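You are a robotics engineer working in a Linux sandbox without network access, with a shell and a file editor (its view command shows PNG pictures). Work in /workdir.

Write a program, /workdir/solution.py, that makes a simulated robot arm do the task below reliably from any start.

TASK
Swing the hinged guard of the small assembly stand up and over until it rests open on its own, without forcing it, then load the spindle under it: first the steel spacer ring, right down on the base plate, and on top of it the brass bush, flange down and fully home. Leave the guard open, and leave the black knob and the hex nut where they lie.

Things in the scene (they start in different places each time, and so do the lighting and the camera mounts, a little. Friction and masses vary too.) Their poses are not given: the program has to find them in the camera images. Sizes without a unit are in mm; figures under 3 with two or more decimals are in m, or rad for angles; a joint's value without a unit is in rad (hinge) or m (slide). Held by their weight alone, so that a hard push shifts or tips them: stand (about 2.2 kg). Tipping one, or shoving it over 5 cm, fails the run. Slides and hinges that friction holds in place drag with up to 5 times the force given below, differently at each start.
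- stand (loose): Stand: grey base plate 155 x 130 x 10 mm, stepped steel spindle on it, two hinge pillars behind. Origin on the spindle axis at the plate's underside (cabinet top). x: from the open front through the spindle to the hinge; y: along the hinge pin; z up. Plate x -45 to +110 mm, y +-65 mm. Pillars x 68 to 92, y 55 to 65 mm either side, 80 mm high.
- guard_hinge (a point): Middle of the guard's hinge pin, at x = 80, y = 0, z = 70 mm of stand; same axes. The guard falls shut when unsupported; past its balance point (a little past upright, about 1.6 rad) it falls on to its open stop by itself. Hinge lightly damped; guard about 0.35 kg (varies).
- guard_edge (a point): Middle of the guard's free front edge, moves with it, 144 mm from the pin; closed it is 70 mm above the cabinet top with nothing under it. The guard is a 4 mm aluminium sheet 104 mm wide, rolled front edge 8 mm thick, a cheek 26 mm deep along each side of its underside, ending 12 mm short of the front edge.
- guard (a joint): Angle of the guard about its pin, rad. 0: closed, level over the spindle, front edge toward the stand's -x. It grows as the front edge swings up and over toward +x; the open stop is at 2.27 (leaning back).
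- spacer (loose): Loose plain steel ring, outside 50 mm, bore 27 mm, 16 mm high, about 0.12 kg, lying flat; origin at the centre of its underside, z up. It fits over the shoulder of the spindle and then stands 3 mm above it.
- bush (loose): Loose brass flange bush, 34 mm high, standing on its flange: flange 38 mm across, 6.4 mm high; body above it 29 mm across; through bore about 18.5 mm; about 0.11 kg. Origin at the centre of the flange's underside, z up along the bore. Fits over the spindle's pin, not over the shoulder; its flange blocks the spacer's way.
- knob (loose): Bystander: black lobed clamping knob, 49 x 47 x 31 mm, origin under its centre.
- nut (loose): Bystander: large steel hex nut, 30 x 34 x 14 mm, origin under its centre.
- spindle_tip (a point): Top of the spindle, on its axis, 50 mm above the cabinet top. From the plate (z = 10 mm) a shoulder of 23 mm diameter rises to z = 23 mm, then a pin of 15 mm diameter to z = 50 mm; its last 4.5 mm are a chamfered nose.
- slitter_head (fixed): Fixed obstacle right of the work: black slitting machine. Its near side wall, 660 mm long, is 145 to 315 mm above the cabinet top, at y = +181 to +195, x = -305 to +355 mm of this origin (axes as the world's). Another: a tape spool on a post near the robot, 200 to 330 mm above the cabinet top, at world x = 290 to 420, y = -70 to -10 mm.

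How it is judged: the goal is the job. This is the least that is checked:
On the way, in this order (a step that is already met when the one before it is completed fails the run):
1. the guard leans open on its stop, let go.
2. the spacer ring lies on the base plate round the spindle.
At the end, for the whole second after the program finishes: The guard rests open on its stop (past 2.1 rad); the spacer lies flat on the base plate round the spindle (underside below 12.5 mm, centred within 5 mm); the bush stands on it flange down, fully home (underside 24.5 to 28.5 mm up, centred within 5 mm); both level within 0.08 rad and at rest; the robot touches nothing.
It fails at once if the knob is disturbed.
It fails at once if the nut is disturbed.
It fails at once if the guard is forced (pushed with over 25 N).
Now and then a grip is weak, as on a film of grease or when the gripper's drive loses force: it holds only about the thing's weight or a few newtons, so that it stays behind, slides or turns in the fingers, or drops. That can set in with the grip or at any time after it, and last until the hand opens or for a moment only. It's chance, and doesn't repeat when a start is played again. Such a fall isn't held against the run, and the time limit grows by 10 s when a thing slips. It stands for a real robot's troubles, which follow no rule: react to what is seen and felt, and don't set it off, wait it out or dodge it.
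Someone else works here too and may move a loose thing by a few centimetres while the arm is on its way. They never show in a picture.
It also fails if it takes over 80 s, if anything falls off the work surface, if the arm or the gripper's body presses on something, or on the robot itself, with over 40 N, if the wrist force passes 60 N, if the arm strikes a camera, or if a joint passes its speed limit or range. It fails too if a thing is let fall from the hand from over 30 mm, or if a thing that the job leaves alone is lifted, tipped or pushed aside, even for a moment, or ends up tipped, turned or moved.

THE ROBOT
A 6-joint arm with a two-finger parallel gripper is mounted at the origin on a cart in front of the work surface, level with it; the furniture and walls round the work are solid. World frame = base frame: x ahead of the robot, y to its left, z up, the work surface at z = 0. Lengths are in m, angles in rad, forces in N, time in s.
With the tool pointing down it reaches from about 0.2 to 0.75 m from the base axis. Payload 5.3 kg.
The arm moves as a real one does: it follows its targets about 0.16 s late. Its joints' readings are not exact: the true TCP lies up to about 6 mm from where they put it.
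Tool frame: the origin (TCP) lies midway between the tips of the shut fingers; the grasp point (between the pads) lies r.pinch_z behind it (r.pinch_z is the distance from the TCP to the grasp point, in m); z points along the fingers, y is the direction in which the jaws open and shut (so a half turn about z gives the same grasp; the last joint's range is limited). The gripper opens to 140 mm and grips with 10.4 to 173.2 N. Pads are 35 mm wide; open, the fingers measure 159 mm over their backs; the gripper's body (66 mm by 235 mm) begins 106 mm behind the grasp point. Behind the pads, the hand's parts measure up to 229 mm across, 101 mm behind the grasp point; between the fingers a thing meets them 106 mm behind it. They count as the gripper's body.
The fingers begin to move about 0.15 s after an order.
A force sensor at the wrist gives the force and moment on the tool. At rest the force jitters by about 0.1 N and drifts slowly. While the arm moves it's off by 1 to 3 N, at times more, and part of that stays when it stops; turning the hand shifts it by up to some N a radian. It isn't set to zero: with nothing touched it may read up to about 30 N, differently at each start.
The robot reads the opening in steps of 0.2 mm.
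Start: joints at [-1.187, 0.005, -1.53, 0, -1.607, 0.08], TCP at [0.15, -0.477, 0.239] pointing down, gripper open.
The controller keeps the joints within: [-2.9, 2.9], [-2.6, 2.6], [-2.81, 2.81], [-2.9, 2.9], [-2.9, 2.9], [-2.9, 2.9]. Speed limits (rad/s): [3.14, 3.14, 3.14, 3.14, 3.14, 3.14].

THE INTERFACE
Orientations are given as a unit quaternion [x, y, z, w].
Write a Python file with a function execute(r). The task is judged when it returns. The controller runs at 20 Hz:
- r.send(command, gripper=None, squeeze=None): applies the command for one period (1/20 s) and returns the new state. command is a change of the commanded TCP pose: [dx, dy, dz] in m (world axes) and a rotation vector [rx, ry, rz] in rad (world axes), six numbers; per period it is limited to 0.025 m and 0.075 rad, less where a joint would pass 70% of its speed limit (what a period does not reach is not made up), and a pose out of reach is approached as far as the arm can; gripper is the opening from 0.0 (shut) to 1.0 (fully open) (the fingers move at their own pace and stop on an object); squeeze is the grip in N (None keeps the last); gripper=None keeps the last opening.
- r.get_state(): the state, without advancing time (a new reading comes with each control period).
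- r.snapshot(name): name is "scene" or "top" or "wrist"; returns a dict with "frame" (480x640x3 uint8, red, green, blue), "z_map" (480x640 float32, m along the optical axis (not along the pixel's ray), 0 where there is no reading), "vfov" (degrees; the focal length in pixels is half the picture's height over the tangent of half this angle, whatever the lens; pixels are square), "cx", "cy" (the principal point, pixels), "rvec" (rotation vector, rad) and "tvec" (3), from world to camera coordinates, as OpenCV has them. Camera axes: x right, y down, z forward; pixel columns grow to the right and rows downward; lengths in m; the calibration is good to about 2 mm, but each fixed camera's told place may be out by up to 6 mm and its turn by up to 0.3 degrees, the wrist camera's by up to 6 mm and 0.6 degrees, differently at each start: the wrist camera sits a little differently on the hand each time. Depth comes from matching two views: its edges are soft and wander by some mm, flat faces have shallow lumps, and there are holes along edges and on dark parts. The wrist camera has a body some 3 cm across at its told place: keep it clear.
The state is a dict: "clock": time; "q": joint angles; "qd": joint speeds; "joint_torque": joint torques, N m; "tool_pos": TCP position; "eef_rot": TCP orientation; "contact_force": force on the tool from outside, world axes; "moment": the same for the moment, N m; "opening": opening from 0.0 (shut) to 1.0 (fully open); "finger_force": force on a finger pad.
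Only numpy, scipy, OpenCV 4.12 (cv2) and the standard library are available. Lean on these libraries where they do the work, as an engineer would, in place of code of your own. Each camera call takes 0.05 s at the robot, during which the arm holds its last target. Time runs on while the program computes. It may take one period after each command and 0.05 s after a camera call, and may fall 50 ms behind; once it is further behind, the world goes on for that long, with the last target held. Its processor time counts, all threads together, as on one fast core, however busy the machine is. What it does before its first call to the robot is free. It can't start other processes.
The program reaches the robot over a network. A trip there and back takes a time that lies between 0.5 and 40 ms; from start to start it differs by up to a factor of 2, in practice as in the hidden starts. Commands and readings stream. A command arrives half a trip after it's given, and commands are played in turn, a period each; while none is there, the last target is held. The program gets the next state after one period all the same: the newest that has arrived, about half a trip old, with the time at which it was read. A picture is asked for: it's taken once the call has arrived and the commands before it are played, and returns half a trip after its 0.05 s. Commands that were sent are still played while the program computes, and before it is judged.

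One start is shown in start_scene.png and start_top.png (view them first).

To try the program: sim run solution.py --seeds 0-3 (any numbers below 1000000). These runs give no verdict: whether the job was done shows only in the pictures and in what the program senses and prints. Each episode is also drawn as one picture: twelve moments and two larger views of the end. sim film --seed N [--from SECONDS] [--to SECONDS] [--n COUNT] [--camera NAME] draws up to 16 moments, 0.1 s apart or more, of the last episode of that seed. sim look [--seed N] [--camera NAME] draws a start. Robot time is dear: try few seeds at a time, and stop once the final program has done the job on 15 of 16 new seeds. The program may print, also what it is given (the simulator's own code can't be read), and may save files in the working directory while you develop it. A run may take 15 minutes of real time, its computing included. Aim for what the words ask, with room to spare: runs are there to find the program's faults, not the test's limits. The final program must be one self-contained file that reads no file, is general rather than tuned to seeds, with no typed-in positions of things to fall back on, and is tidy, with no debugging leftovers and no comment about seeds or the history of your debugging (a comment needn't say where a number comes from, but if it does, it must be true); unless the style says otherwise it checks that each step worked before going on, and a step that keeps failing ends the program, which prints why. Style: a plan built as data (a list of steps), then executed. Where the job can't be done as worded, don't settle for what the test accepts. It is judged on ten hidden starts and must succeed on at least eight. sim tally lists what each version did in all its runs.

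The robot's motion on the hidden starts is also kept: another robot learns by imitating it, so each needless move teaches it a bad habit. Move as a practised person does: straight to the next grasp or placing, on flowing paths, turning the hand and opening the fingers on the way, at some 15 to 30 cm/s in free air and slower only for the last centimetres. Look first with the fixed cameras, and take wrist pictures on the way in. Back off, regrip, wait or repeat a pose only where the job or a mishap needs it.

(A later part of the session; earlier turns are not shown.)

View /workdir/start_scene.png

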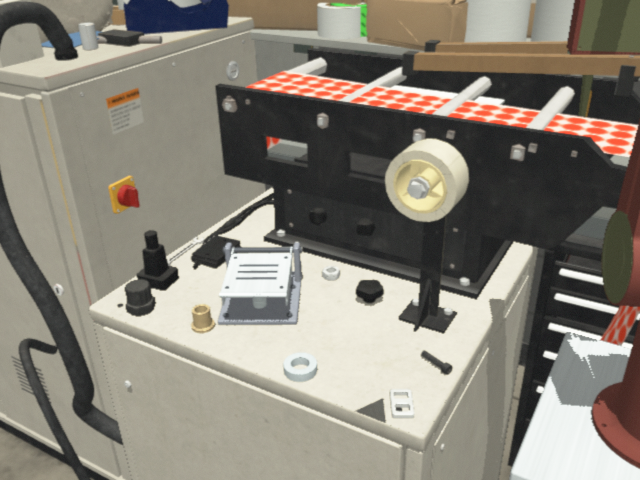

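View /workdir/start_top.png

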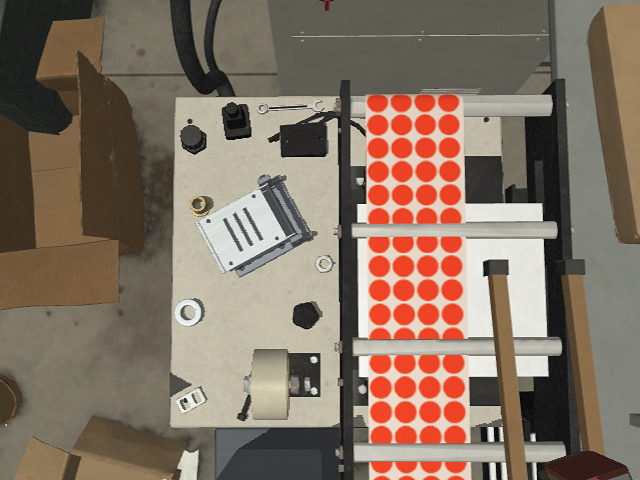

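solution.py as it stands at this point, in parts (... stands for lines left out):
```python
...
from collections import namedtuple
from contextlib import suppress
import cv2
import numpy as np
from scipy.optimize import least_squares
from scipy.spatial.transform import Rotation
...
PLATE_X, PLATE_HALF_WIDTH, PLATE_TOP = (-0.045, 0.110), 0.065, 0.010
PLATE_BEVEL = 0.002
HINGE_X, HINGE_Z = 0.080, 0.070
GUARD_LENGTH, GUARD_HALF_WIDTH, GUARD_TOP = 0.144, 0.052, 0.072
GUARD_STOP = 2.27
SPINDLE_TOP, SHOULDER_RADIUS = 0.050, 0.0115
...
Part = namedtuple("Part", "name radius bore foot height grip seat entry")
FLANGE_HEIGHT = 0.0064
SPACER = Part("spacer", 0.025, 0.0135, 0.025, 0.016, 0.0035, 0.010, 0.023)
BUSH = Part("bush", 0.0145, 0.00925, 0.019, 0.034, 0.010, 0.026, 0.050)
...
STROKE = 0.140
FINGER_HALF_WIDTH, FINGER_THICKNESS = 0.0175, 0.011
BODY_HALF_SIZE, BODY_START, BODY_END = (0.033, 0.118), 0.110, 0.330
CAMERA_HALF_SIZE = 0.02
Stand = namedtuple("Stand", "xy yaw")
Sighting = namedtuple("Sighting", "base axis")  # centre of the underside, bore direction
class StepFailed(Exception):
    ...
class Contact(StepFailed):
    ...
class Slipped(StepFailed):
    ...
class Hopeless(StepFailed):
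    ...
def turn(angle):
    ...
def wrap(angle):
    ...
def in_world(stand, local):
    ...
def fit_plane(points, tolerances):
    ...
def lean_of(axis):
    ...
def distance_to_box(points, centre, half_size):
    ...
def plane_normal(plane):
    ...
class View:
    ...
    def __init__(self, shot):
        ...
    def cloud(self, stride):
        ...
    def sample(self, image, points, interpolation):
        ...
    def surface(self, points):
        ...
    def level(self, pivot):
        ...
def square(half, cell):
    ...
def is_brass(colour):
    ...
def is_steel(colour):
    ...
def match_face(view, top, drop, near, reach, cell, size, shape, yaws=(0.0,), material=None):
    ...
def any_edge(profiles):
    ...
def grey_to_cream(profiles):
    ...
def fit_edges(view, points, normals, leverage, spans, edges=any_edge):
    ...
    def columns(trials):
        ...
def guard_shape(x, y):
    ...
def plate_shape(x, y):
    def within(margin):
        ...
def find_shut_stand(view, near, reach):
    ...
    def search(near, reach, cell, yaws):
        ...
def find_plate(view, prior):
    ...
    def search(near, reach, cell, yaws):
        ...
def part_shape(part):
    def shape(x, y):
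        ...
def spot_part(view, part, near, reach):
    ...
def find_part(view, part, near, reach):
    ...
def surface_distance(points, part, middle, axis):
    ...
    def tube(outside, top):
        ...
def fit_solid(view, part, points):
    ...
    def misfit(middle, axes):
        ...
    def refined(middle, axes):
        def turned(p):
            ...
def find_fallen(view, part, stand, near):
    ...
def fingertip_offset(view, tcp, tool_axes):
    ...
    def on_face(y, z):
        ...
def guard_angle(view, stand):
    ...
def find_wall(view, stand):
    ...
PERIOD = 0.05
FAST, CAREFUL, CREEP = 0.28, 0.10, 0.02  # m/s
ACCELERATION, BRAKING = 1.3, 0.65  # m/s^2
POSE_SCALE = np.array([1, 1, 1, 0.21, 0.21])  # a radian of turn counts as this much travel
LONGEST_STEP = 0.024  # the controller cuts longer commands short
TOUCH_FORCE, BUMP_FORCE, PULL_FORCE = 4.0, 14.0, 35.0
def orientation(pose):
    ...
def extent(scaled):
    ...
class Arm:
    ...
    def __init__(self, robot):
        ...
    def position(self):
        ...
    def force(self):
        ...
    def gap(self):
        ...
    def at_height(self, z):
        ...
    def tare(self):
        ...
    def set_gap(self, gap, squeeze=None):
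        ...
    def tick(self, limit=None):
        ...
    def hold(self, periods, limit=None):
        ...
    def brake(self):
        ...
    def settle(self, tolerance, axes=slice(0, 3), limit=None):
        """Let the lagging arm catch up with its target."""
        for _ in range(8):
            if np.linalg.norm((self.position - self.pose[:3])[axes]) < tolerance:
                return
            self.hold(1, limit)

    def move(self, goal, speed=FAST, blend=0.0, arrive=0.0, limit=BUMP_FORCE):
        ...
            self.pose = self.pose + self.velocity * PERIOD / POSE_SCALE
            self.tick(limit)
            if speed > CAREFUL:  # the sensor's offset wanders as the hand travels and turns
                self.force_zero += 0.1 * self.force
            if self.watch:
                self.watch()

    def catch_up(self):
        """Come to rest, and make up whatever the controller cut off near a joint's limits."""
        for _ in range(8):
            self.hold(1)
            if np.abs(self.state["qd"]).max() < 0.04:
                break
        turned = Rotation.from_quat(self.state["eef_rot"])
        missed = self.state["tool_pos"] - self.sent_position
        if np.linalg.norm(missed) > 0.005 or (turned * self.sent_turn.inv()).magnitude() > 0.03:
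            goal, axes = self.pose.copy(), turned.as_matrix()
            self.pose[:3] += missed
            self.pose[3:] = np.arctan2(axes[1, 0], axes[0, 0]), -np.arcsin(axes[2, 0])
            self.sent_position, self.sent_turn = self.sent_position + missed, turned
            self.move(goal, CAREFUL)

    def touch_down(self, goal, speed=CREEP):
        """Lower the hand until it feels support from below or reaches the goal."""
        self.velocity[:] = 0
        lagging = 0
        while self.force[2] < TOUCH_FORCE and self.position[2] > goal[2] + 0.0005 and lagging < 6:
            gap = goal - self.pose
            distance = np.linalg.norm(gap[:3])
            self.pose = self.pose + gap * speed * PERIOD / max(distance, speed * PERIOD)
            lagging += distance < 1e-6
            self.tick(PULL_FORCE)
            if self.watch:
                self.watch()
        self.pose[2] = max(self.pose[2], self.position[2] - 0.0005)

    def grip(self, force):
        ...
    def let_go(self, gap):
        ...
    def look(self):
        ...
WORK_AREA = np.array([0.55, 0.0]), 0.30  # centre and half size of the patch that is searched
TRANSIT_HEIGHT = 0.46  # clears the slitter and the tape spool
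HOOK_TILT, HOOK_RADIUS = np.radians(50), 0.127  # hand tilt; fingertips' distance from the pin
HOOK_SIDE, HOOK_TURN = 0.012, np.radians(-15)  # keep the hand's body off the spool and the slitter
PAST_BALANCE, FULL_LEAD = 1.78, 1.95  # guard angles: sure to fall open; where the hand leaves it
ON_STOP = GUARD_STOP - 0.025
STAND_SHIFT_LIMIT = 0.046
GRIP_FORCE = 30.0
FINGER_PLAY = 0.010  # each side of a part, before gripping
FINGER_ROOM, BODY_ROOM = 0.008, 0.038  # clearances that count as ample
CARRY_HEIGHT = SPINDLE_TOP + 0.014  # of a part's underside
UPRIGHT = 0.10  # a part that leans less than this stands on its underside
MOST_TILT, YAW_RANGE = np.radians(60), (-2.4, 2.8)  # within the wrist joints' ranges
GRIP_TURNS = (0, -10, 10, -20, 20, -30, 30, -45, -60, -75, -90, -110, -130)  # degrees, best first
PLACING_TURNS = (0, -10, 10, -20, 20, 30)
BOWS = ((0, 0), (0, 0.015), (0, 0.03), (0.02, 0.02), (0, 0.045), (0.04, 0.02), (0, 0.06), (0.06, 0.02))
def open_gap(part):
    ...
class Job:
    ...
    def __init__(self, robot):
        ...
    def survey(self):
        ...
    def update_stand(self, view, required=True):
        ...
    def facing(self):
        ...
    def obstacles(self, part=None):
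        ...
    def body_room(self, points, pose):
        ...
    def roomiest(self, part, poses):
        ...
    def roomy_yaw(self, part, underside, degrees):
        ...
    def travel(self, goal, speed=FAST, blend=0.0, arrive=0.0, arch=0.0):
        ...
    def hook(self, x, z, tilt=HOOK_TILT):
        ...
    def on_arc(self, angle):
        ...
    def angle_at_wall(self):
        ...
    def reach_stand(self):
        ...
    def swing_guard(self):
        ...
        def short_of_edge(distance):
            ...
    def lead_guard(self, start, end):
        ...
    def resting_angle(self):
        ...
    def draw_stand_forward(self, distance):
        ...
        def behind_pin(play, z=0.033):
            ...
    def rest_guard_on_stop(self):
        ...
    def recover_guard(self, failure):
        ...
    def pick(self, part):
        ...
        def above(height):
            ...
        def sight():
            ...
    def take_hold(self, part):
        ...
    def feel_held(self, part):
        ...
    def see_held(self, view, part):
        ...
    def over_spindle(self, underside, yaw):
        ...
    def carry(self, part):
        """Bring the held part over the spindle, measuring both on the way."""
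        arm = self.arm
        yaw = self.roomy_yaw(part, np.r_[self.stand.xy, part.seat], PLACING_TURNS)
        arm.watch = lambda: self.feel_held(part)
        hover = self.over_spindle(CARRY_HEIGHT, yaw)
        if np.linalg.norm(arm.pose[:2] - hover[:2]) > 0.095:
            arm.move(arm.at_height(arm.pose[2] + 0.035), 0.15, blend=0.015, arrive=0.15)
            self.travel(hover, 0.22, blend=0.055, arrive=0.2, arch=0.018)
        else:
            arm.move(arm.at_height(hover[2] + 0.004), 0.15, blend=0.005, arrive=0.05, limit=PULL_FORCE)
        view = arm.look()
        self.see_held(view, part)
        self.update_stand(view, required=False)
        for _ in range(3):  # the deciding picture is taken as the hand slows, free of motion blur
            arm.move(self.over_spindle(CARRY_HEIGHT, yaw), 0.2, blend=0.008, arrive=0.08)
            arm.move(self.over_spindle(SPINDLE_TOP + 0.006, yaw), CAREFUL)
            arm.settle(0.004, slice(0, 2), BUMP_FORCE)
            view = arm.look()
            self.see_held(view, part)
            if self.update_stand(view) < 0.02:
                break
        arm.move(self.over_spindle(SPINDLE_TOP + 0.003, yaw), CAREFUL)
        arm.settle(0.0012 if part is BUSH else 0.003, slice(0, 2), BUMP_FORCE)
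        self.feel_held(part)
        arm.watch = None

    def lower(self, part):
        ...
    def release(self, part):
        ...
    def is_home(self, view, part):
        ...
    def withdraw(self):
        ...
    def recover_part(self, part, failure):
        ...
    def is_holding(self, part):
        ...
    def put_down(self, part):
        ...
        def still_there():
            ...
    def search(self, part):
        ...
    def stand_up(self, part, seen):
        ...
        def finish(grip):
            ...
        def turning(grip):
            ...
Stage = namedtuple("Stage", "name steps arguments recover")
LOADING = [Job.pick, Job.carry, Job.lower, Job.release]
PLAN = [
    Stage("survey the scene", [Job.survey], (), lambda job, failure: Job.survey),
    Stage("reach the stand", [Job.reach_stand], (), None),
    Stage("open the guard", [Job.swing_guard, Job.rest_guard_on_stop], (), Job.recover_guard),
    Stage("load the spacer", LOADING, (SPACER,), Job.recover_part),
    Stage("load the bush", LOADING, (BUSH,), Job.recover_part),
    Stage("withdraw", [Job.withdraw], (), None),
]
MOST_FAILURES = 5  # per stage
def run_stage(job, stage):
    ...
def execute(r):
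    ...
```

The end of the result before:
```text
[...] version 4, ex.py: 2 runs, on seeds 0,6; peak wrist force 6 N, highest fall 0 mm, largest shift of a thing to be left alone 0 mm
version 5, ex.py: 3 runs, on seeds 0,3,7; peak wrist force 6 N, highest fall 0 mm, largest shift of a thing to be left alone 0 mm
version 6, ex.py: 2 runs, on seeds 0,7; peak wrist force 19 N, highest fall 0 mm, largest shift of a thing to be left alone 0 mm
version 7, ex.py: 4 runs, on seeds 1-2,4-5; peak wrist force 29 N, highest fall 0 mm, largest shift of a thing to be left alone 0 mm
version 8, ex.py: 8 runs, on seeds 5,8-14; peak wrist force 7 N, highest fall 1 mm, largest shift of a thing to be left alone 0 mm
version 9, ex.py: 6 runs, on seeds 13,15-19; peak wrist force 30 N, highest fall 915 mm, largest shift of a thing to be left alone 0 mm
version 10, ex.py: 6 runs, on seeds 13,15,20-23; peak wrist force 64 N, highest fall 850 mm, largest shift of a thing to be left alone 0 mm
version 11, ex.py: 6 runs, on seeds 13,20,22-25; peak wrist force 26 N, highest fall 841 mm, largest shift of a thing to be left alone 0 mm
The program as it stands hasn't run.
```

```bash
cd /workdir && ls -t d/r_*.pk | head -20 > /tmp/l; cat > t20.py <<'E'
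import pickle,numpy as np,sys
np.set_printoptions(precision=1,suppress=True,linewidth=170)
for f in open('/tmp/l').read().split():
    log,_=pickle.load(open(f,'rb'))
    out=[]
    for i in range(1,len(log)):
        p,s,n=log[i]
        if n=='lower' and log[i-1][2]!='lower' and log[i-1][2]!='lower':
            k=0
            while log[i-1-k][2] in('settle','carry') and np.allclose(log[i-1-k][0],log[i-1][0]):k+=1
            out.append((k,((log[i-1][1]['tool_pos']-log[i-1][0][:3])*1e3)[:2].round(1).tolist()))
    print(f,out[:5], set(n for _,_,n in log) if not out else '')
E
python3 t20.py
```

```text
d/r_8240.pk [(1, [-0.2, 0.6]), (1, [0.6, 0.5])] 
d/r_19121.pk [(1, [1.1, 1.0]), (2, [0.1, 0.9])] 
d/r_135355.pk [(1, [0.2, 1.7]), (9, [1.0, -5.5]), (9, [-0.7, -5.1]), (2, [-0.8, 0.8])] 
d/r_110807.pk [(1, [-0.7, -0.1]), (1, [-0.0, 0.0])] 
d/r_25606.pk [(1, [-0.8, 0.7])] 
d/r_43503.pk [(1, [0.1, 1.7]), (1, [0.9, 0.6])] 
d/r_42398.pk [(3, [-0.2, 2.5]), (1, [0.7, 0.1]), (9, [0.6, 0.2])] 
d/r_22111.pk [(4, [-1.4, 1.4]), (1, [1.2, -2.2])] 
d/r_64345.pk [(2, [-1.9, 1.3])] 
d/r_42266.pk [(3, [-1.8, 0.4])] 
d/r_56507.pk [(1, [0.5, 2.3]), (8, [-0.6, -0.2])] 
Traceback (most recent call last):
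  File "/workdir/t20.py", line 4, in <module>
    log,_=pickle.load(open(f,'rb'))
          ~~~~~~~~~~~^^^^^^^^^^^^^^
_pickle.UnpicklingError: pickle data was truncated
```

```bash
cd /workdir && cat > t21.py <<'E'
import pickle,numpy as np,sys
np.set_printoptions(precision=4,suppress=True,linewidth=170)
log,_=pickle.load(open('d/r_135355.pk','rb'))
for i,(p,s,n) in enumerate(log):
    if p is None: continue
    same=i and log[i-1][0] is not None and np.allclose(log[i-1][0],p)
    if same and n in('search','stand_up','catch_up','carry','settle','take_hold','grip') and s['clock']<48: print('%.2f'%s['clock'],n,((s['tool_pos']-p[:3])*1e3).round(1),np.abs(s['qd']).max().round(3))
E
python3 t21.py | head -150
```

```text
10.08 settle [1.2 0.  8.3] 0.114
10.13 settle [ 0.8 -0.1  4.8] 0.072
10.18 settle [ 0.5 -0.2  2.6] 0.043
10.23 grip [ 0.4 -0.2  1.3] 0.026
10.28 grip [ 0.4 -0.3  0.5] 0.014
10.33 grip [ 0.4 -0.3  0. ] 0.01
10.38 grip [ 0.4 -0.3 -0.3] 0.007
10.43 grip [ 0.3 -0.3 -0.5] 0.019
10.48 grip [ 0.3 -0.3 -0.5] 0.002
10.53 grip [ 0.3 -0.3 -0.5] 0.001
12.98 catch_up [-0.1  0.4 -8.9] 0.166
13.03 catch_up [ 0.   0.3 -5.6] 0.105
13.08 catch_up [ 0.   0.2 -3.6] 0.062
13.13 catch_up [-0.   0.1 -2.6] 0.038
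15.15 catch_up [ 1.9 -1.2  6.9] 0.43
15.20 catch_up [ 1.7 -1.1  5.7] 0.275
15.25 catch_up [ 1.6 -1.1  4.8] 0.165
15.30 catch_up [ 1.4 -1.2  4.1] 0.104
15.35 catch_up [ 1.2 -1.3  3.3] 0.069
15.40 catch_up [ 1.  -1.2  2.6] 0.048
15.45 catch_up [ 0.8 -1.   1.9] 0.035
16.20 settle [-0.2 -0.2  2.7] 0.077
16.25 settle [-0.3 -0.2  0.9] 0.046
16.30 grip [-0.2 -0.2  0. ] 0.026
16.35 grip [-0.1 -0.2 -0.4] 0.016
16.40 grip [-0.  -0.1 -0.5] 0.009
16.45 grip [ 0.  -0.1 -0.6] 0.005
16.50 grip [ 0.1 -0.1 -0.7] 0.002
16.55 grip [ 0.1 -0.1 -0.6] 0.001
19.95 catch_up [1.7 0.8 6.2] 0.288
20.00 catch_up [1.6 0.9 5.1] 0.186
20.05 catch_up [1.5 0.8 4.2] 0.118
20.10 catch_up [1.3 0.6 3.4] 0.08
20.15 catch_up [1.1 0.4 2.6] 0.052
20.20 catch_up [0.9 0.2 2. ] 0.038
20.90 stand_up [ 0.4 -0.4 -3.1] 0.019
20.95 stand_up [ 0.4 -0.4 -3.1] 0.015
21.00 stand_up [ 0.4 -0.4 -3.1] 0.017
21.05 stand_up [ 0.4 -0.4 -3.2] 0.008
21.10 stand_up [ 0.4 -0.4 -3.2] 0.009
25.20 catch_up [2.6 7.6 1.6] 0.293
25.25 catch_up [2.2 7.1 1.7] 0.177
25.30 catch_up [1.8 6.1 1.5] 0.103
25.35 catch_up [1.4 4.8 1.1] 0.059
25.40 catch_up [1.1 3.7 0.8] 0.033
27.24 settle [ 0.  -0.3  4.7] 0.108
27.29 settle [-0.1 -0.5  2. ] 0.068
27.34 grip [-0.1 -0.5  0.5] 0.039
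27.39 grip [-0.  -0.5 -0.3] 0.025
27.44 grip [ 0.1 -0.4 -0.6] 0.015
27.49 grip [ 0.2 -0.4 -0.7] 0.008
27.54 grip [ 0.2 -0.4 -0.8] 0.004
27.59 grip [ 0.2 -0.4 -0.8] 0.002
27.64 grip [ 0.2 -0.4 -0.8] 0.001
29.25 settle [1.  4.5 2.8] 0.25
29.30 settle [0.4 3.6 0.9] 0.159
32.96 settle [0.7 0.  7.2] 0.147
33.01 settle [ 0.3 -0.1  4. ] 0.094
33.06 grip [ 0.1 -0.1  2. ] 0.058
33.11 grip [ 0.1 -0.1  0.8] 0.032
33.16 grip [ 0.1 -0.1  0.2] 0.019
33.21 grip [ 0.1 -0.1 -0.1] 0.01
33.26 grip [ 0.1 -0.1 -0.3] 0.005
33.31 grip [ 0.2 -0.1 -0.3] 0.002
33.36 grip [ 0.1 -0.1 -0.3] 0.0
35.47 catch_up [-0.2  0.  -3.9] 0.106
35.52 catch_up [ 0.  -0.  -2.3] 0.059
35.57 catch_up [-0.  -0.1 -1.6] 0.035
37.28 catch_up [-0.3 -2.3  0.1] 0.324
37.33 catch_up [-0.4 -2.1 -0.8] 0.215
37.38 catch_up [-0.4 -1.8 -1.3] 0.129
37.43 catch_up [-0.3 -1.6 -1.4] 0.077
37.48 catch_up [-0.2 -1.4 -1.3] 0.045
37.53 catch_up [-0.1 -1.2 -1.1] 0.027
38.53 settle [-0.1 -0.2  4.5] 0.11
38.58 settle [-0.2 -0.3  2. ] 0.07
38.63 settle [-0.3 -0.3  0.6] 0.04
38.68 grip [-0.2 -0.3 -0.2] 0.024
38.73 grip [-0.1 -0.2 -0.5] 0.012
38.78 grip [ 0.1 -0.2 -0.6] 0.008
38.83 grip [ 0.1 -0.2 -0.7] 0.004
38.88 grip [ 0.1 -0.2 -0.7] 0.002
38.93 grip [ 0.2 -0.1 -0.7] 0.003
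38.98 grip [ 0.2 -0.2 -0.7] 0.002
42.78 catch_up [-0.3  0.5 -0.4] 0.331
42.83 catch_up [-0.3  0.5 -0.4] 0.217
42.88 catch_up [-0.2  0.5 -0.3] 0.136
42.93 catch_up [-0.1  0.4 -0.3] 0.086
42.98 catch_up [-0.   0.3 -0.2] 0.055
43.03 catch_up [ 0.   0.2 -0.3] 0.037
43.68 stand_up [-0.  -1.2  3.7] 0.05
43.93 stand_up [ 0.7 -0.9 -1.5] 0.005
43.98 stand_up [ 0.7 -0.9 -1.5] 0.031
44.03 stand_up [ 0.7 -0.9 -1.5] 0.011
44.08 stand_up [ 0.7 -0.9 -1.5] 0.01
44.13 stand_up [ 0.7 -0.9 -1.5] 0.008
47.93 catch_up [3.4 8.6 3.4] 0.284
47.98 catch_up [3.2 7.7 3.2] 0.171
```

```bash
cd /workdir && sed -i 's/s\[.clock.\]<48/47<s["clock"]<60/' t21.py && python3 t21.py | head -80
```

```text
47.93 catch_up [3.4 8.6 3.4] 0.284
47.98 catch_up [3.2 7.7 3.2] 0.171
48.03 catch_up [2.6 6.8 2.6] 0.098
48.08 catch_up [1.9 5.7 2. ] 0.055
48.13 catch_up [1.5 4.3 1.5] 0.031
49.58 settle [-1.8 -4.9  0.1] 0.1
49.62 grip [-1.8 -4.9 -1.7] 0.059
49.67 grip [-1.7 -4.9 -2.6] 0.034
49.73 grip [-1.6 -4.8 -3. ] 0.021
49.77 grip [-1.4 -4.8 -3.2] 0.011
49.83 grip [-1.3 -4.7 -3.2] 0.011
49.88 grip [-1.3 -4.7 -3.2] 0.001
49.92 grip [-1.3 -4.7 -3.2] 0.001
51.43 settle [-5.8 -1.  -0.3] 0.08
51.48 settle [-5.9 -2.2 -1.9] 0.051
51.53 settle [-5.  -3.  -2.8] 0.047
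51.58 settle [-4.1 -3.4 -3.2] 0.034
51.63 settle [-3.4 -3.7 -3.4] 0.022
51.68 settle [-2.9 -4.1 -3.5] 0.017
51.73 settle [-2.5 -4.5 -3.5] 0.011
51.78 settle [-2.3 -4.7 -3.5] 0.01
51.98 settle [-0.5 -5.7 -1. ] 0.037
52.03 settle [ 0.1 -5.6 -1.3] 0.024
52.08 settle [ 0.5 -5.6 -1.4] 0.013
52.13 settle [ 0.7 -5.6 -1.5] 0.008
52.18 settle [ 0.8 -5.5 -1.6] 0.005
52.23 settle [ 0.9 -5.5 -1.6] 0.004
52.28 settle [ 0.9 -5.5 -1.6] 0.003
52.33 settle [ 1.  -5.5 -1.6] 0.001
53.38 settle [-3.7 -5.7 -5. ] 0.003
53.43 settle [-3.6 -5.7 -4.9] 0.009
53.48 settle [-3.5 -5.7 -4.6] 0.02
53.53 settle [-3.4 -5.7 -4.3] 0.011
53.58 settle [-3.3 -5.7 -3.9] 0.012
53.63 settle [-2.7 -5.6 -3.6] 0.035
53.68 settle [-2.1 -5.6 -3.4] 0.021
53.73 settle [-1.7 -5.5 -3.2] 0.014
53.94 settle [ 0.2 -5.1 -0. ] 0.036
53.99 settle [ 0.6 -5.  -0.3] 0.027
54.04 settle [ 0.4 -5.  -0.7] 0.019
54.09 settle [ 0.1 -5.1 -1.2] 0.018
54.14 settle [-0.1 -5.1 -1.5] 0.012
54.19 settle [-0.4 -5.1 -1.8] 0.008
54.24 settle [-0.6 -5.1 -2. ] 0.008
54.29 settle [-0.7 -5.1 -2.1] 0.006
58.69 catch_up [ -2.9  -1.3 -11. ] 0.245
58.74 catch_up [-2.9 -1.7 -8.9] 0.152
58.79 catch_up [-2.8 -2.1 -7.4] 0.091
58.84 catch_up [-2.7 -2.5 -6.5] 0.052
58.89 catch_up [-2.5 -2.9 -5.8] 0.028
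```

```bash
cd /workdir && cat > p.py <<'E'
exec(open('ed.py').read())
between('    def catch_up(self):','    def touch_down(','''    def catch_up(self):
        """Arrive in free air, making up whatever the controller cut off near a joint's limits."""
        for _ in range(16):
            turned = Rotation.from_quat(self.state["eef_rot"])
            missed = self.state["tool_pos"] - self.sent_position
            if np.linalg.norm(missed) < 0.0025 and (turned * self.sent_turn.inv()).magnitude() < 0.02:
                return
            self.hold(1)
        goal, axes = self.pose.copy(), turned.as_matrix()
        self.pose[:3] += missed
        self.pose[3:] = np.arctan2(axes[1, 0], axes[0, 0]), -np.arcsin(axes[2, 0])
        self.sent_position, self.sent_turn = self.sent_position + missed, turned
        self.move(goal, CAREFUL)

''')
rep('''        """Let the lagging arm catch up with its target."""
        for _ in range(8):
            if np.linalg.norm((self.position - self.pose[:3])[axes]) < tolerance:
                return
            self.hold(1, limit)
''','''        """Give the lagging arm a moment to reach its target; returns whether it did."""
        for _ in range(8):
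            if np.linalg.norm((self.position - self.pose[:3])[axes]) < tolerance:
                return True
            self.hold(1, limit)
        return False
''')
rep('''            arm.settle(0.004, slice(0, 2), BUMP_FORCE)
            view''','''            if not arm.settle(0.004, slice(0, 2), BUMP_FORCE):
                arm.catch_up()
            view''')
save()
E
python3 p.py; python3 -m pyflakes solution.py 2>&1 | head; awk 'length>115' solution.py
python3 - <<'E'
import re,ast
s=open('/workdir/solution.py').read()
t=ast.parse(s)
names=set()
for n in ast.walk(t):
    if isinstance(n,(ast.FunctionDef,ast.ClassDef)):names.add(n.name)
    if isinstance(n,ast.Name):names.add(n.id)
    if isinstance(n,ast.Attribute) and isinstance(n.ctx,ast.Store):names.add(n.attr)
print([n for n in names if len(re.findall(r'\b'+n+r'\b',s))<2])
E
sed -n 1,80p t21.py >/dev/null; python3 - <<'E'
import pickle,numpy as np
log,_=pickle.load(open('/workdir/d/r_135355.pk','rb'))
for i,(p,s,n) in enumerate(log):
    if 52.3<s['clock']<53.9:print('%.2f'%s['clock'],n,(p[:3]*1e3).round(1),(s['tool_pos']*1e3).round(1))
E
```

```text
                if lean_of(seen.axis) < UPRIGHT or (previous is not None and np.allclose(middle, previous, atol=0.002)):
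['zip', 'Exception', 'execute', 'tuple', 'dict']
52.33 settle [590.3  17.5  60.7] [591.2  12.   59.1]
52.38 lower [590.3  17.5  61.7] [591.1  12.   58.9]
52.43 lower [590.3  17.5  60.2] [590.7  11.9  58.6]
52.48 lower [590.3  17.5  58.7] [590.3  11.9  58.2]
52.53 lower [590.3  17.5  57.2] [589.7  11.9  57.7]
52.58 lower [590.3  17.5  55.7] [589.6  11.8  56.6]
52.63 lower [590.3  17.5  54.2] [589.5  11.8  55.2]
52.68 lower [590.3  17.5  52.7] [589.8  12.   54.1]
52.73 recover_part [589.8  12.   55.5] [590.2  12.2  53.2]
52.78 recover_part [589.8  12.   55.5] [590.3  12.1  52.7]
52.83 recover_part [589.8  12.   55.5] [590.1  12.   52.4]
52.88 recover_part [589.8  12.   55.5] [590.   11.6  52.3]
52.93 carry [589.8  12.   58.7] [590.   11.4  52.3]
52.98 carry [589.8  12.   64.7] [590.   11.3  52.3]
53.03 carry [589.8  12.   69. ] [590.   11.2  52.3]
53.08 carry [589.8  12.   71.7] [589.5  11.1  52.5]
53.18 carry [589.7  12.8  71.3] [586.7  10.4  55.1]
53.23 carry [589.6  14.1  67.6] [585.8   9.8  56.9]
53.28 carry [589.5  15.   64.8] [585.7   9.7  58.2]
53.33 carry [589.5  15.4  63.6] [585.8   9.7  58.5]
53.38 settle [589.5  15.4  63.6] [585.9   9.7  58.6]
53.43 settle [589.5  15.4  63.6] [585.9   9.7  58.7]
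53.48 settle [589.5  15.4  63.6] [586.    9.7  59. ]
53.53 settle [589.5  15.4  63.6] [586.1   9.7  59.3]
53.58 settle [589.5  15.4  63.6] [586.2   9.7  59.7]
53.63 settle [589.5  15.4  63.6] [586.8   9.8  60. ]
53.68 settle [589.5  15.4  63.6] [587.4   9.8  60.2]
53.73 settle [589.5  15.4  63.6] [587.8   9.9  60.4]
53.84 carry [589.5  15.2  61.2] [588.3   9.9  60.7]
53.89 carry [589.4  15.1  60.7] [588.8  10.   60.6]
```

```bash
cd /workdir && cat > p.py <<'E'
exec(open('ed.py').read())
rep('''                if lean_of(seen.axis) < UPRIGHT or (previous is not None and np.allclose(middle, previous, atol=0.002)):
''','''                still = previous is not None and np.allclose(middle, previous, atol=0.002)
                if still or lean_of(seen.axis) < UPRIGHT:
''')
save()
E
python3 p.py; sim run solution.py --seeds 100-107
```

```text
seed 100: ran (20.34 s)
  peaks (forces smoothed over 0.04 s; joint_speed as a share of its limit): {'wrist_N': 4.52, 'joint_speed': 0.42}
  printed:
    Done: the guard is open, the spacer and the bush are home.
seed 101: ran (23.68 s)
  peaks (forces smoothed over 0.04 s; joint_speed as a share of its limit): {'wrist_N': 9.03, 'joint_speed': 0.27}
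  printed:
    The slitter stops the guard at 2.23 rad: sliding the stand forward.
    Done: the guard is open, the spacer and the bush are home.
seed 102: ran (20.49 s)
  peaks (forces smoothed over 0.04 s; joint_speed as a share of its limit): {'wrist_N': 4.28, 'joint_speed': 0.31}; upsets: ['stand was moved 26 mm at 4.1 s']
  printed:
    Done: the guard is open, the spacer and the bush are home.
seed 103: ran (20.71 s)
  peaks (forces smoothed over 0.04 s; joint_speed as a share of its limit): {'wrist_N': 4.04, 'joint_speed': 0.27}; upsets: ['stand was moved 18 mm at 4.2 s']
  printed:
    Done: the guard is open, the spacer and the bush are home.
seed 104: ran (23.6 s)
  peaks (forces smoothed over 0.04 s; joint_speed as a share of its limit): {'wrist_N': 6.6, 'joint_speed': 0.28}
  printed:
    The slitter stops the guard at 2.21 rad: sliding the stand forward.
    Done: the guard is open, the spacer and the bush are home.
seed 105: ran (26.86 s, 0.07 s of it while the program computed)
  peaks (forces smoothed over 0.04 s; joint_speed as a share of its limit): {'wrist_N': 4.05, 'joint_speed': 0.45}; upsets: ['stand was moved 29 mm at 4.3 s']
  printed:
    load the spacer: the grip on the spacer is weak.
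    Done: the guard is open, the spacer and the bush are home.
seed 106: ran (20.61 s)
  peaks (forces smoothed over 0.04 s; joint_speed as a share of its limit): {'wrist_N': 3.81, 'joint_speed': 0.27}
  printed:
    Done: the guard is open, the spacer and the bush are home.
seed 107: ran (24.61 s)
  peaks (forces smoothed over 0.04 s; joint_speed as a share of its limit): {'wrist_N': 17.5, 'joint_speed': 0.46}
  printed:
    The slitter stops the guard at 2.18 rad: sliding the stand forward.
    Done: the guard is open, the spacer and the bush are home.
seed 100 drawn, picture: /workdir/pics/film_55_100.png
seed 101 drawn, picture: /workdir/pics/film_55_101.png
seed 102 drawn, picture: /workdir/pics/film_55_102.png
seed 103 drawn, picture: /workdir/pics/film_55_103.png
seed 104 drawn, picture: /workdir/pics/film_55_104.png
seed 105 drawn, picture: /workdir/pics/film_55_105.png
seed 106 drawn, picture: /workdir/pics/film_55_106.png
seed 107 drawn, picture: /workdir/pics/film_55_107.png
8 run
```

View /workdir/pics/film_55_105.png

View /workdir/pics/film_55_107.png

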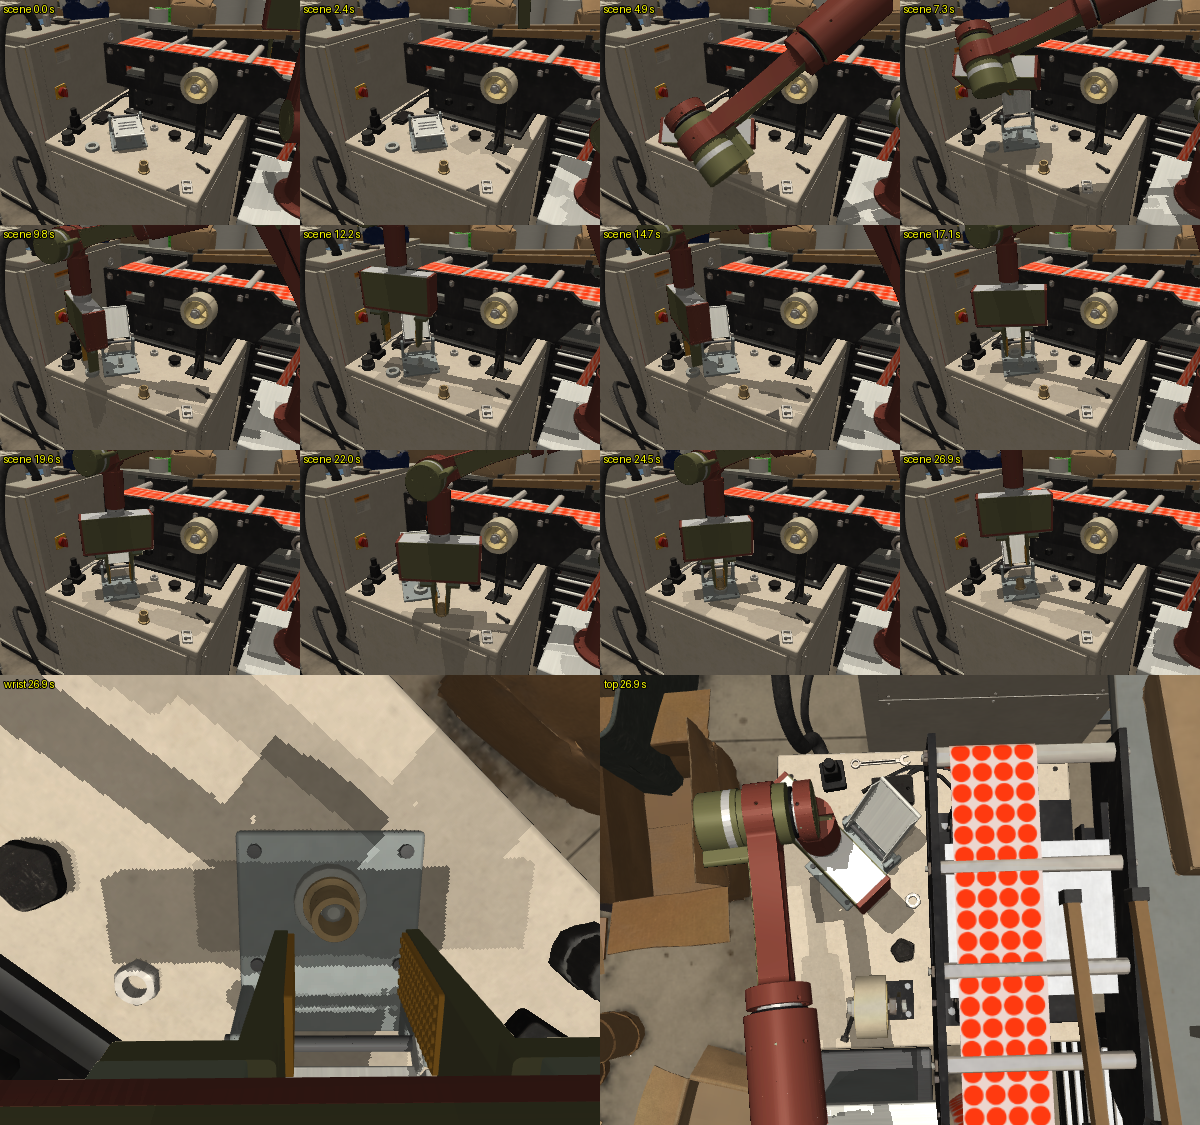

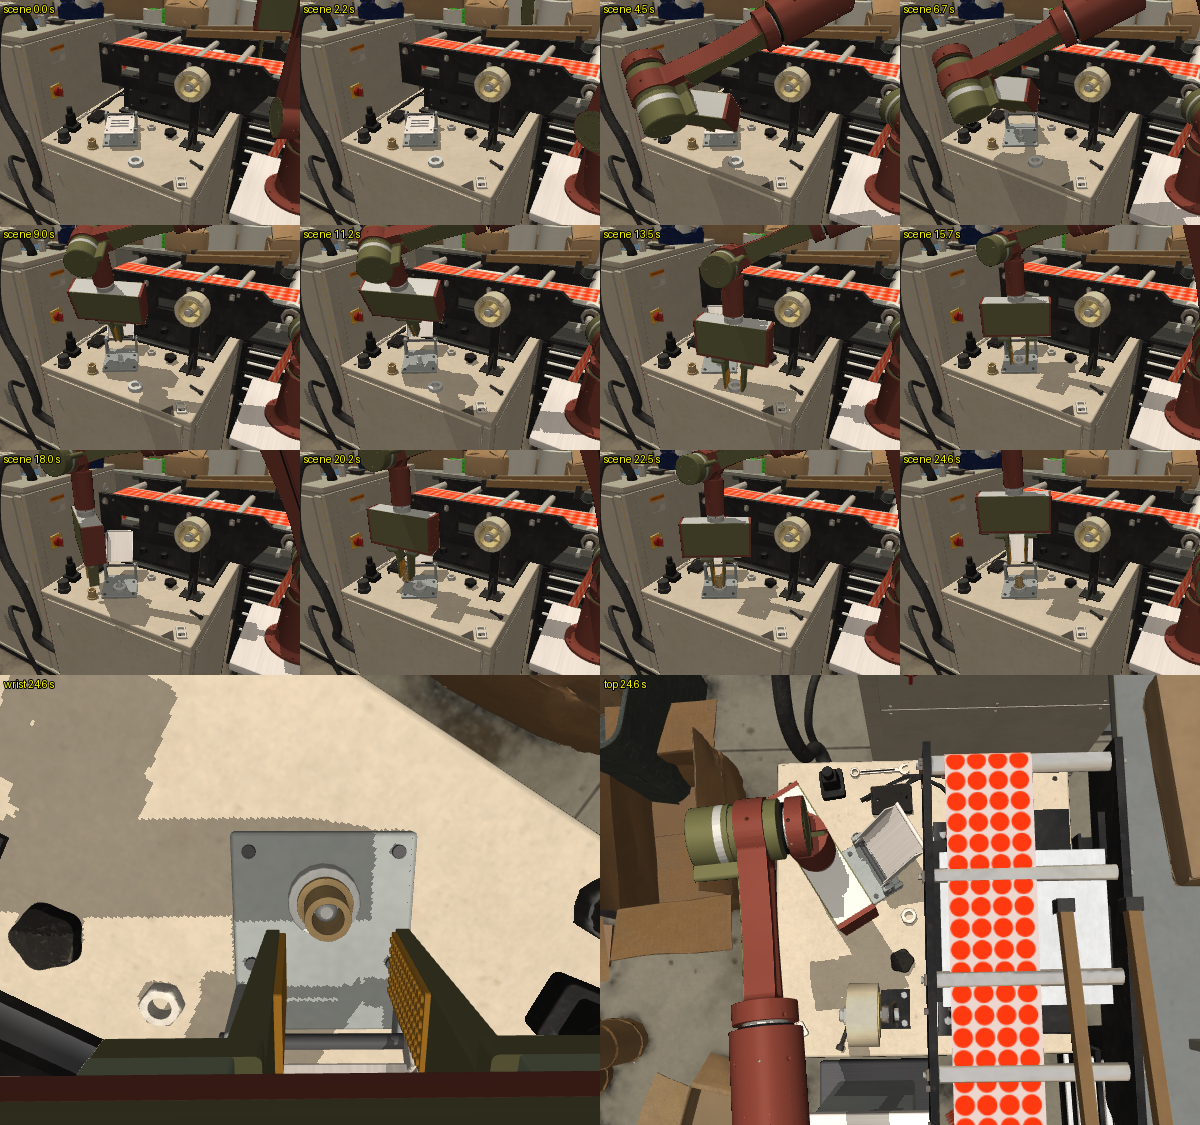

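```bash
cd /workdir && sim run solution.py --seeds 108-115; sim tally | tail -3
```

```text
seed 108: ran (24.66 s)
  peaks (forces smoothed over 0.04 s; joint_speed as a share of its limit): {'wrist_N': 12.29, 'joint_speed': 0.31}; upsets: ['stand was moved 27 mm at 4.0 s']
  printed:
    The slitter stops the guard at 1.89 rad: sliding the stand forward.
    Done: the guard is open, the spacer and the bush are home.
seed 109: ran (23.71 s)
  peaks (forces smoothed over 0.04 s; joint_speed as a share of its limit): {'wrist_N': 6.39, 'joint_speed': 0.33}
  printed:
    The slitter stops the guard at 2.18 rad: sliding the stand forward.
    Done: the guard is open, the spacer and the bush are home.
seed 110: ran (23.73 s)
  peaks (forces smoothed over 0.04 s; joint_speed as a share of its limit): {'wrist_N': 12.41, 'joint_speed': 0.27}
  printed:
    The slitter stops the guard at 2.17 rad: sliding the stand forward.
    Done: the guard is open, the spacer and the bush are home.
seed 111: ran (23.47 s, 0.05 s of it while the program computed)
  peaks (forces smoothed over 0.04 s; joint_speed as a share of its limit): {'wrist_N': 4.54, 'joint_speed': 0.31}
  printed:
    load the spacer: the spacer left the fingers.
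    Done: the guard is open, the spacer and the bush are home.
seed 112: ran (23.91 s)
  peaks (forces smoothed over 0.04 s; joint_speed as a share of its limit): {'wrist_N': 11.17, 'joint_speed': 0.36}
  printed:
    The slitter stops the guard at 2.11 rad: sliding the stand forward.
    Done: the guard is open, the spacer and the bush are home.
seed 113: ran (23.9 s)
  peaks (forces smoothed over 0.04 s; joint_speed as a share of its limit): {'wrist_N': 12.95, 'joint_speed': 0.27}
  printed:
    The slitter stops the guard at 2.18 rad: sliding the stand forward.
    Done: the guard is open, the spacer and the bush are home.
seed 114: ran (24.12 s)
  peaks (forces smoothed over 0.04 s; joint_speed as a share of its limit): {'wrist_N': 9.73, 'joint_speed': 0.45}
  printed:
    The slitter stops the guard at 2.22 rad: sliding the stand forward.
    Done: the guard is open, the spacer and the bush are home.
seed 115: ran (23.9 s)
  peaks (forces smoothed over 0.04 s; joint_speed as a share of its limit): {'wrist_N': 6.55, 'joint_speed': 0.27}
  printed:
    The slitter stops the guard at 2.04 rad: sliding the stand forward.
    Done: the guard is open, the spacer and the bush are home.
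seed 108 drawn, picture: /workdir/pics/film_63_108.png
seed 109 drawn, picture: /workdir/pics/film_63_109.png
seed 110 drawn, picture: /workdir/pics/film_63_110.png
seed 111 drawn, picture: /workdir/pics/film_63_111.png
seed 112 drawn, picture: /workdir/pics/film_63_112.png
seed 113 drawn, picture: /workdir/pics/film_63_113.png
seed 114 drawn, picture: /workdir/pics/film_63_114.png
seed 115 drawn, picture: /workdir/pics/film_63_115.png
8 run
version 10, ex.py: 6 runs, on seeds 13,15,20-23; peak wrist force 64 N, highest fall 850 mm, largest shift of a thing to be left alone 0 mm
version 11, ex.py: 6 runs, on seeds 13,20,22-25; peak wrist force 26 N, highest fall 841 mm, largest shift of a thing to be left alone 0 mm
version 12, solution.py as it stands: 16 runs, on seeds 100-115; peak wrist force 18 N, highest fall 0 mm, largest shift of a thing to be left alone 0 mm
```

```bash
cd /workdir && python3 - <<'E'
import cv2,numpy as np,glob
T=[]
for s in range(100,116):
    im=cv2.imread(sorted(glob.glob('pics/film_*_%d.png'%s))[-1])
    t=np.hstack([im[780:1060,190:470],cv2.resize(im[760:960,780:980],(280,280))])
    cv2.putText(t,str(s),(4,22),0,.7,(0,255,255),2);T.append(t)
cv2.imwrite('a.png',np.vstack([np.hstack(T[i:i+2]) for i in range(0,8,2)]))
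cv2.imwrite('b.png',np.vstack([np.hstack(T[i:i+2]) for i in range(8,16,2)]))
E
grep -n -i "seed\|debug\|open(" solution.py
```

View /workdir/a.png

View /workdir/b.png

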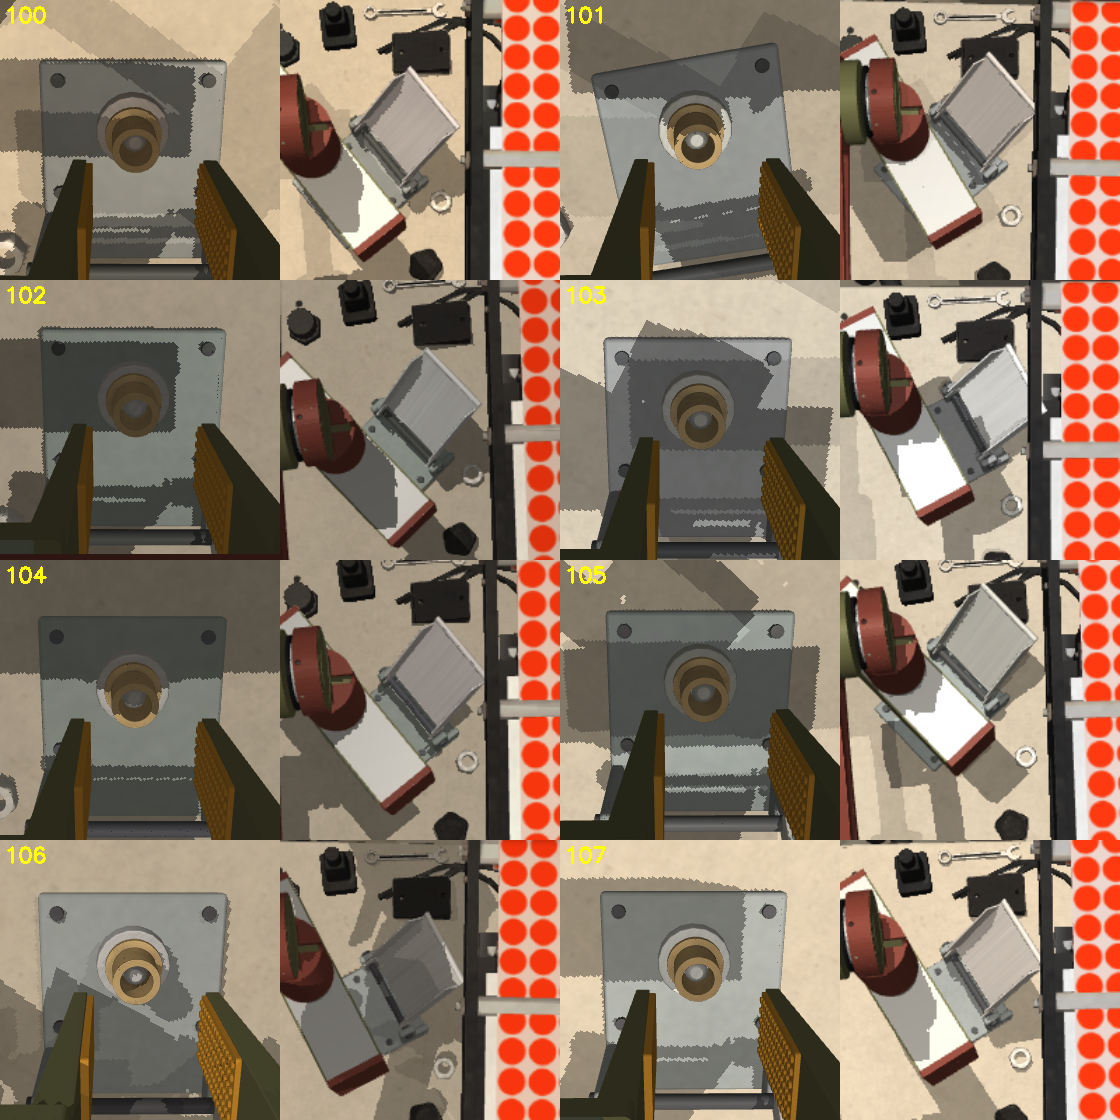

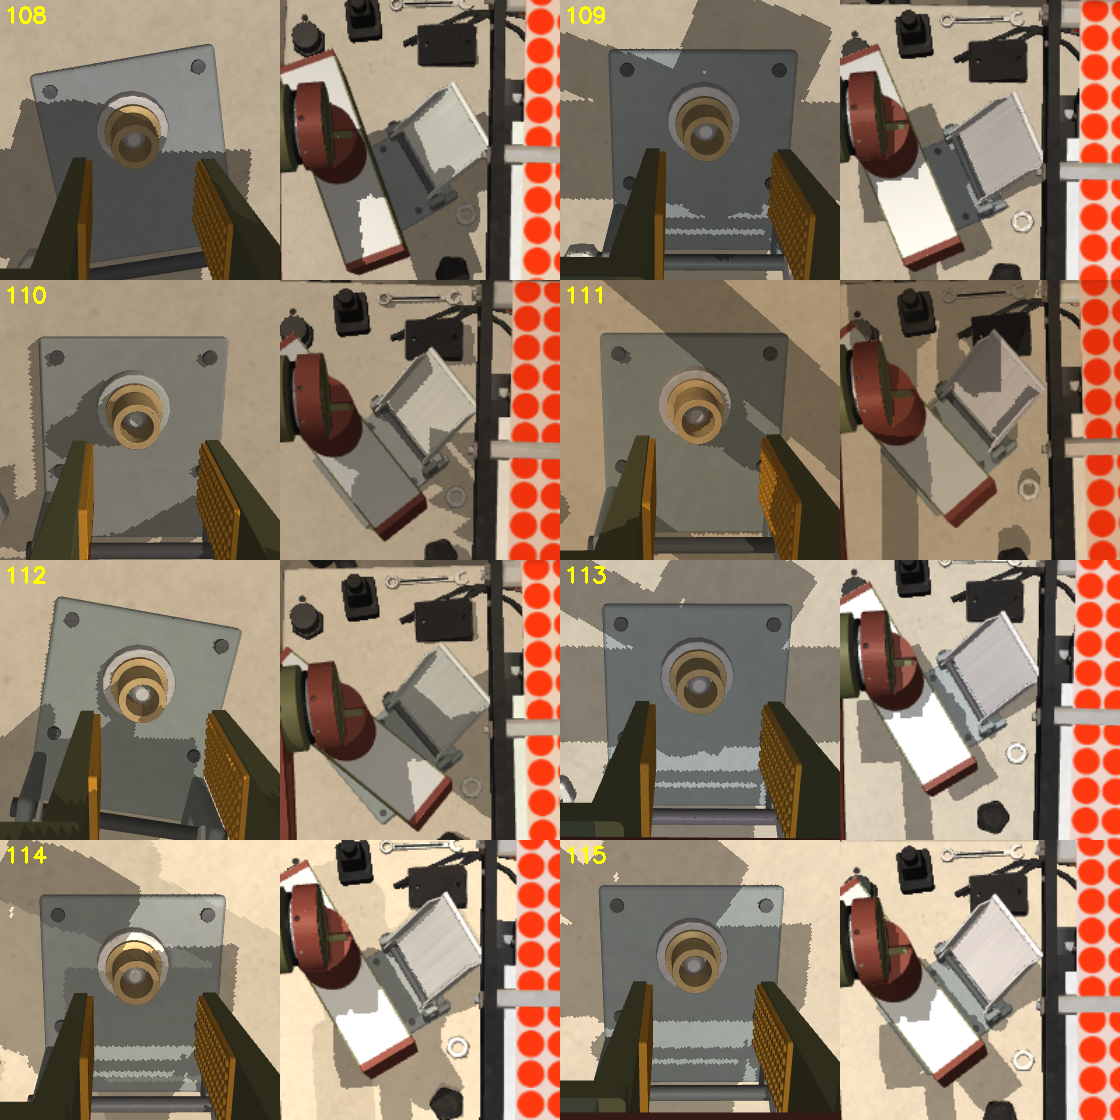

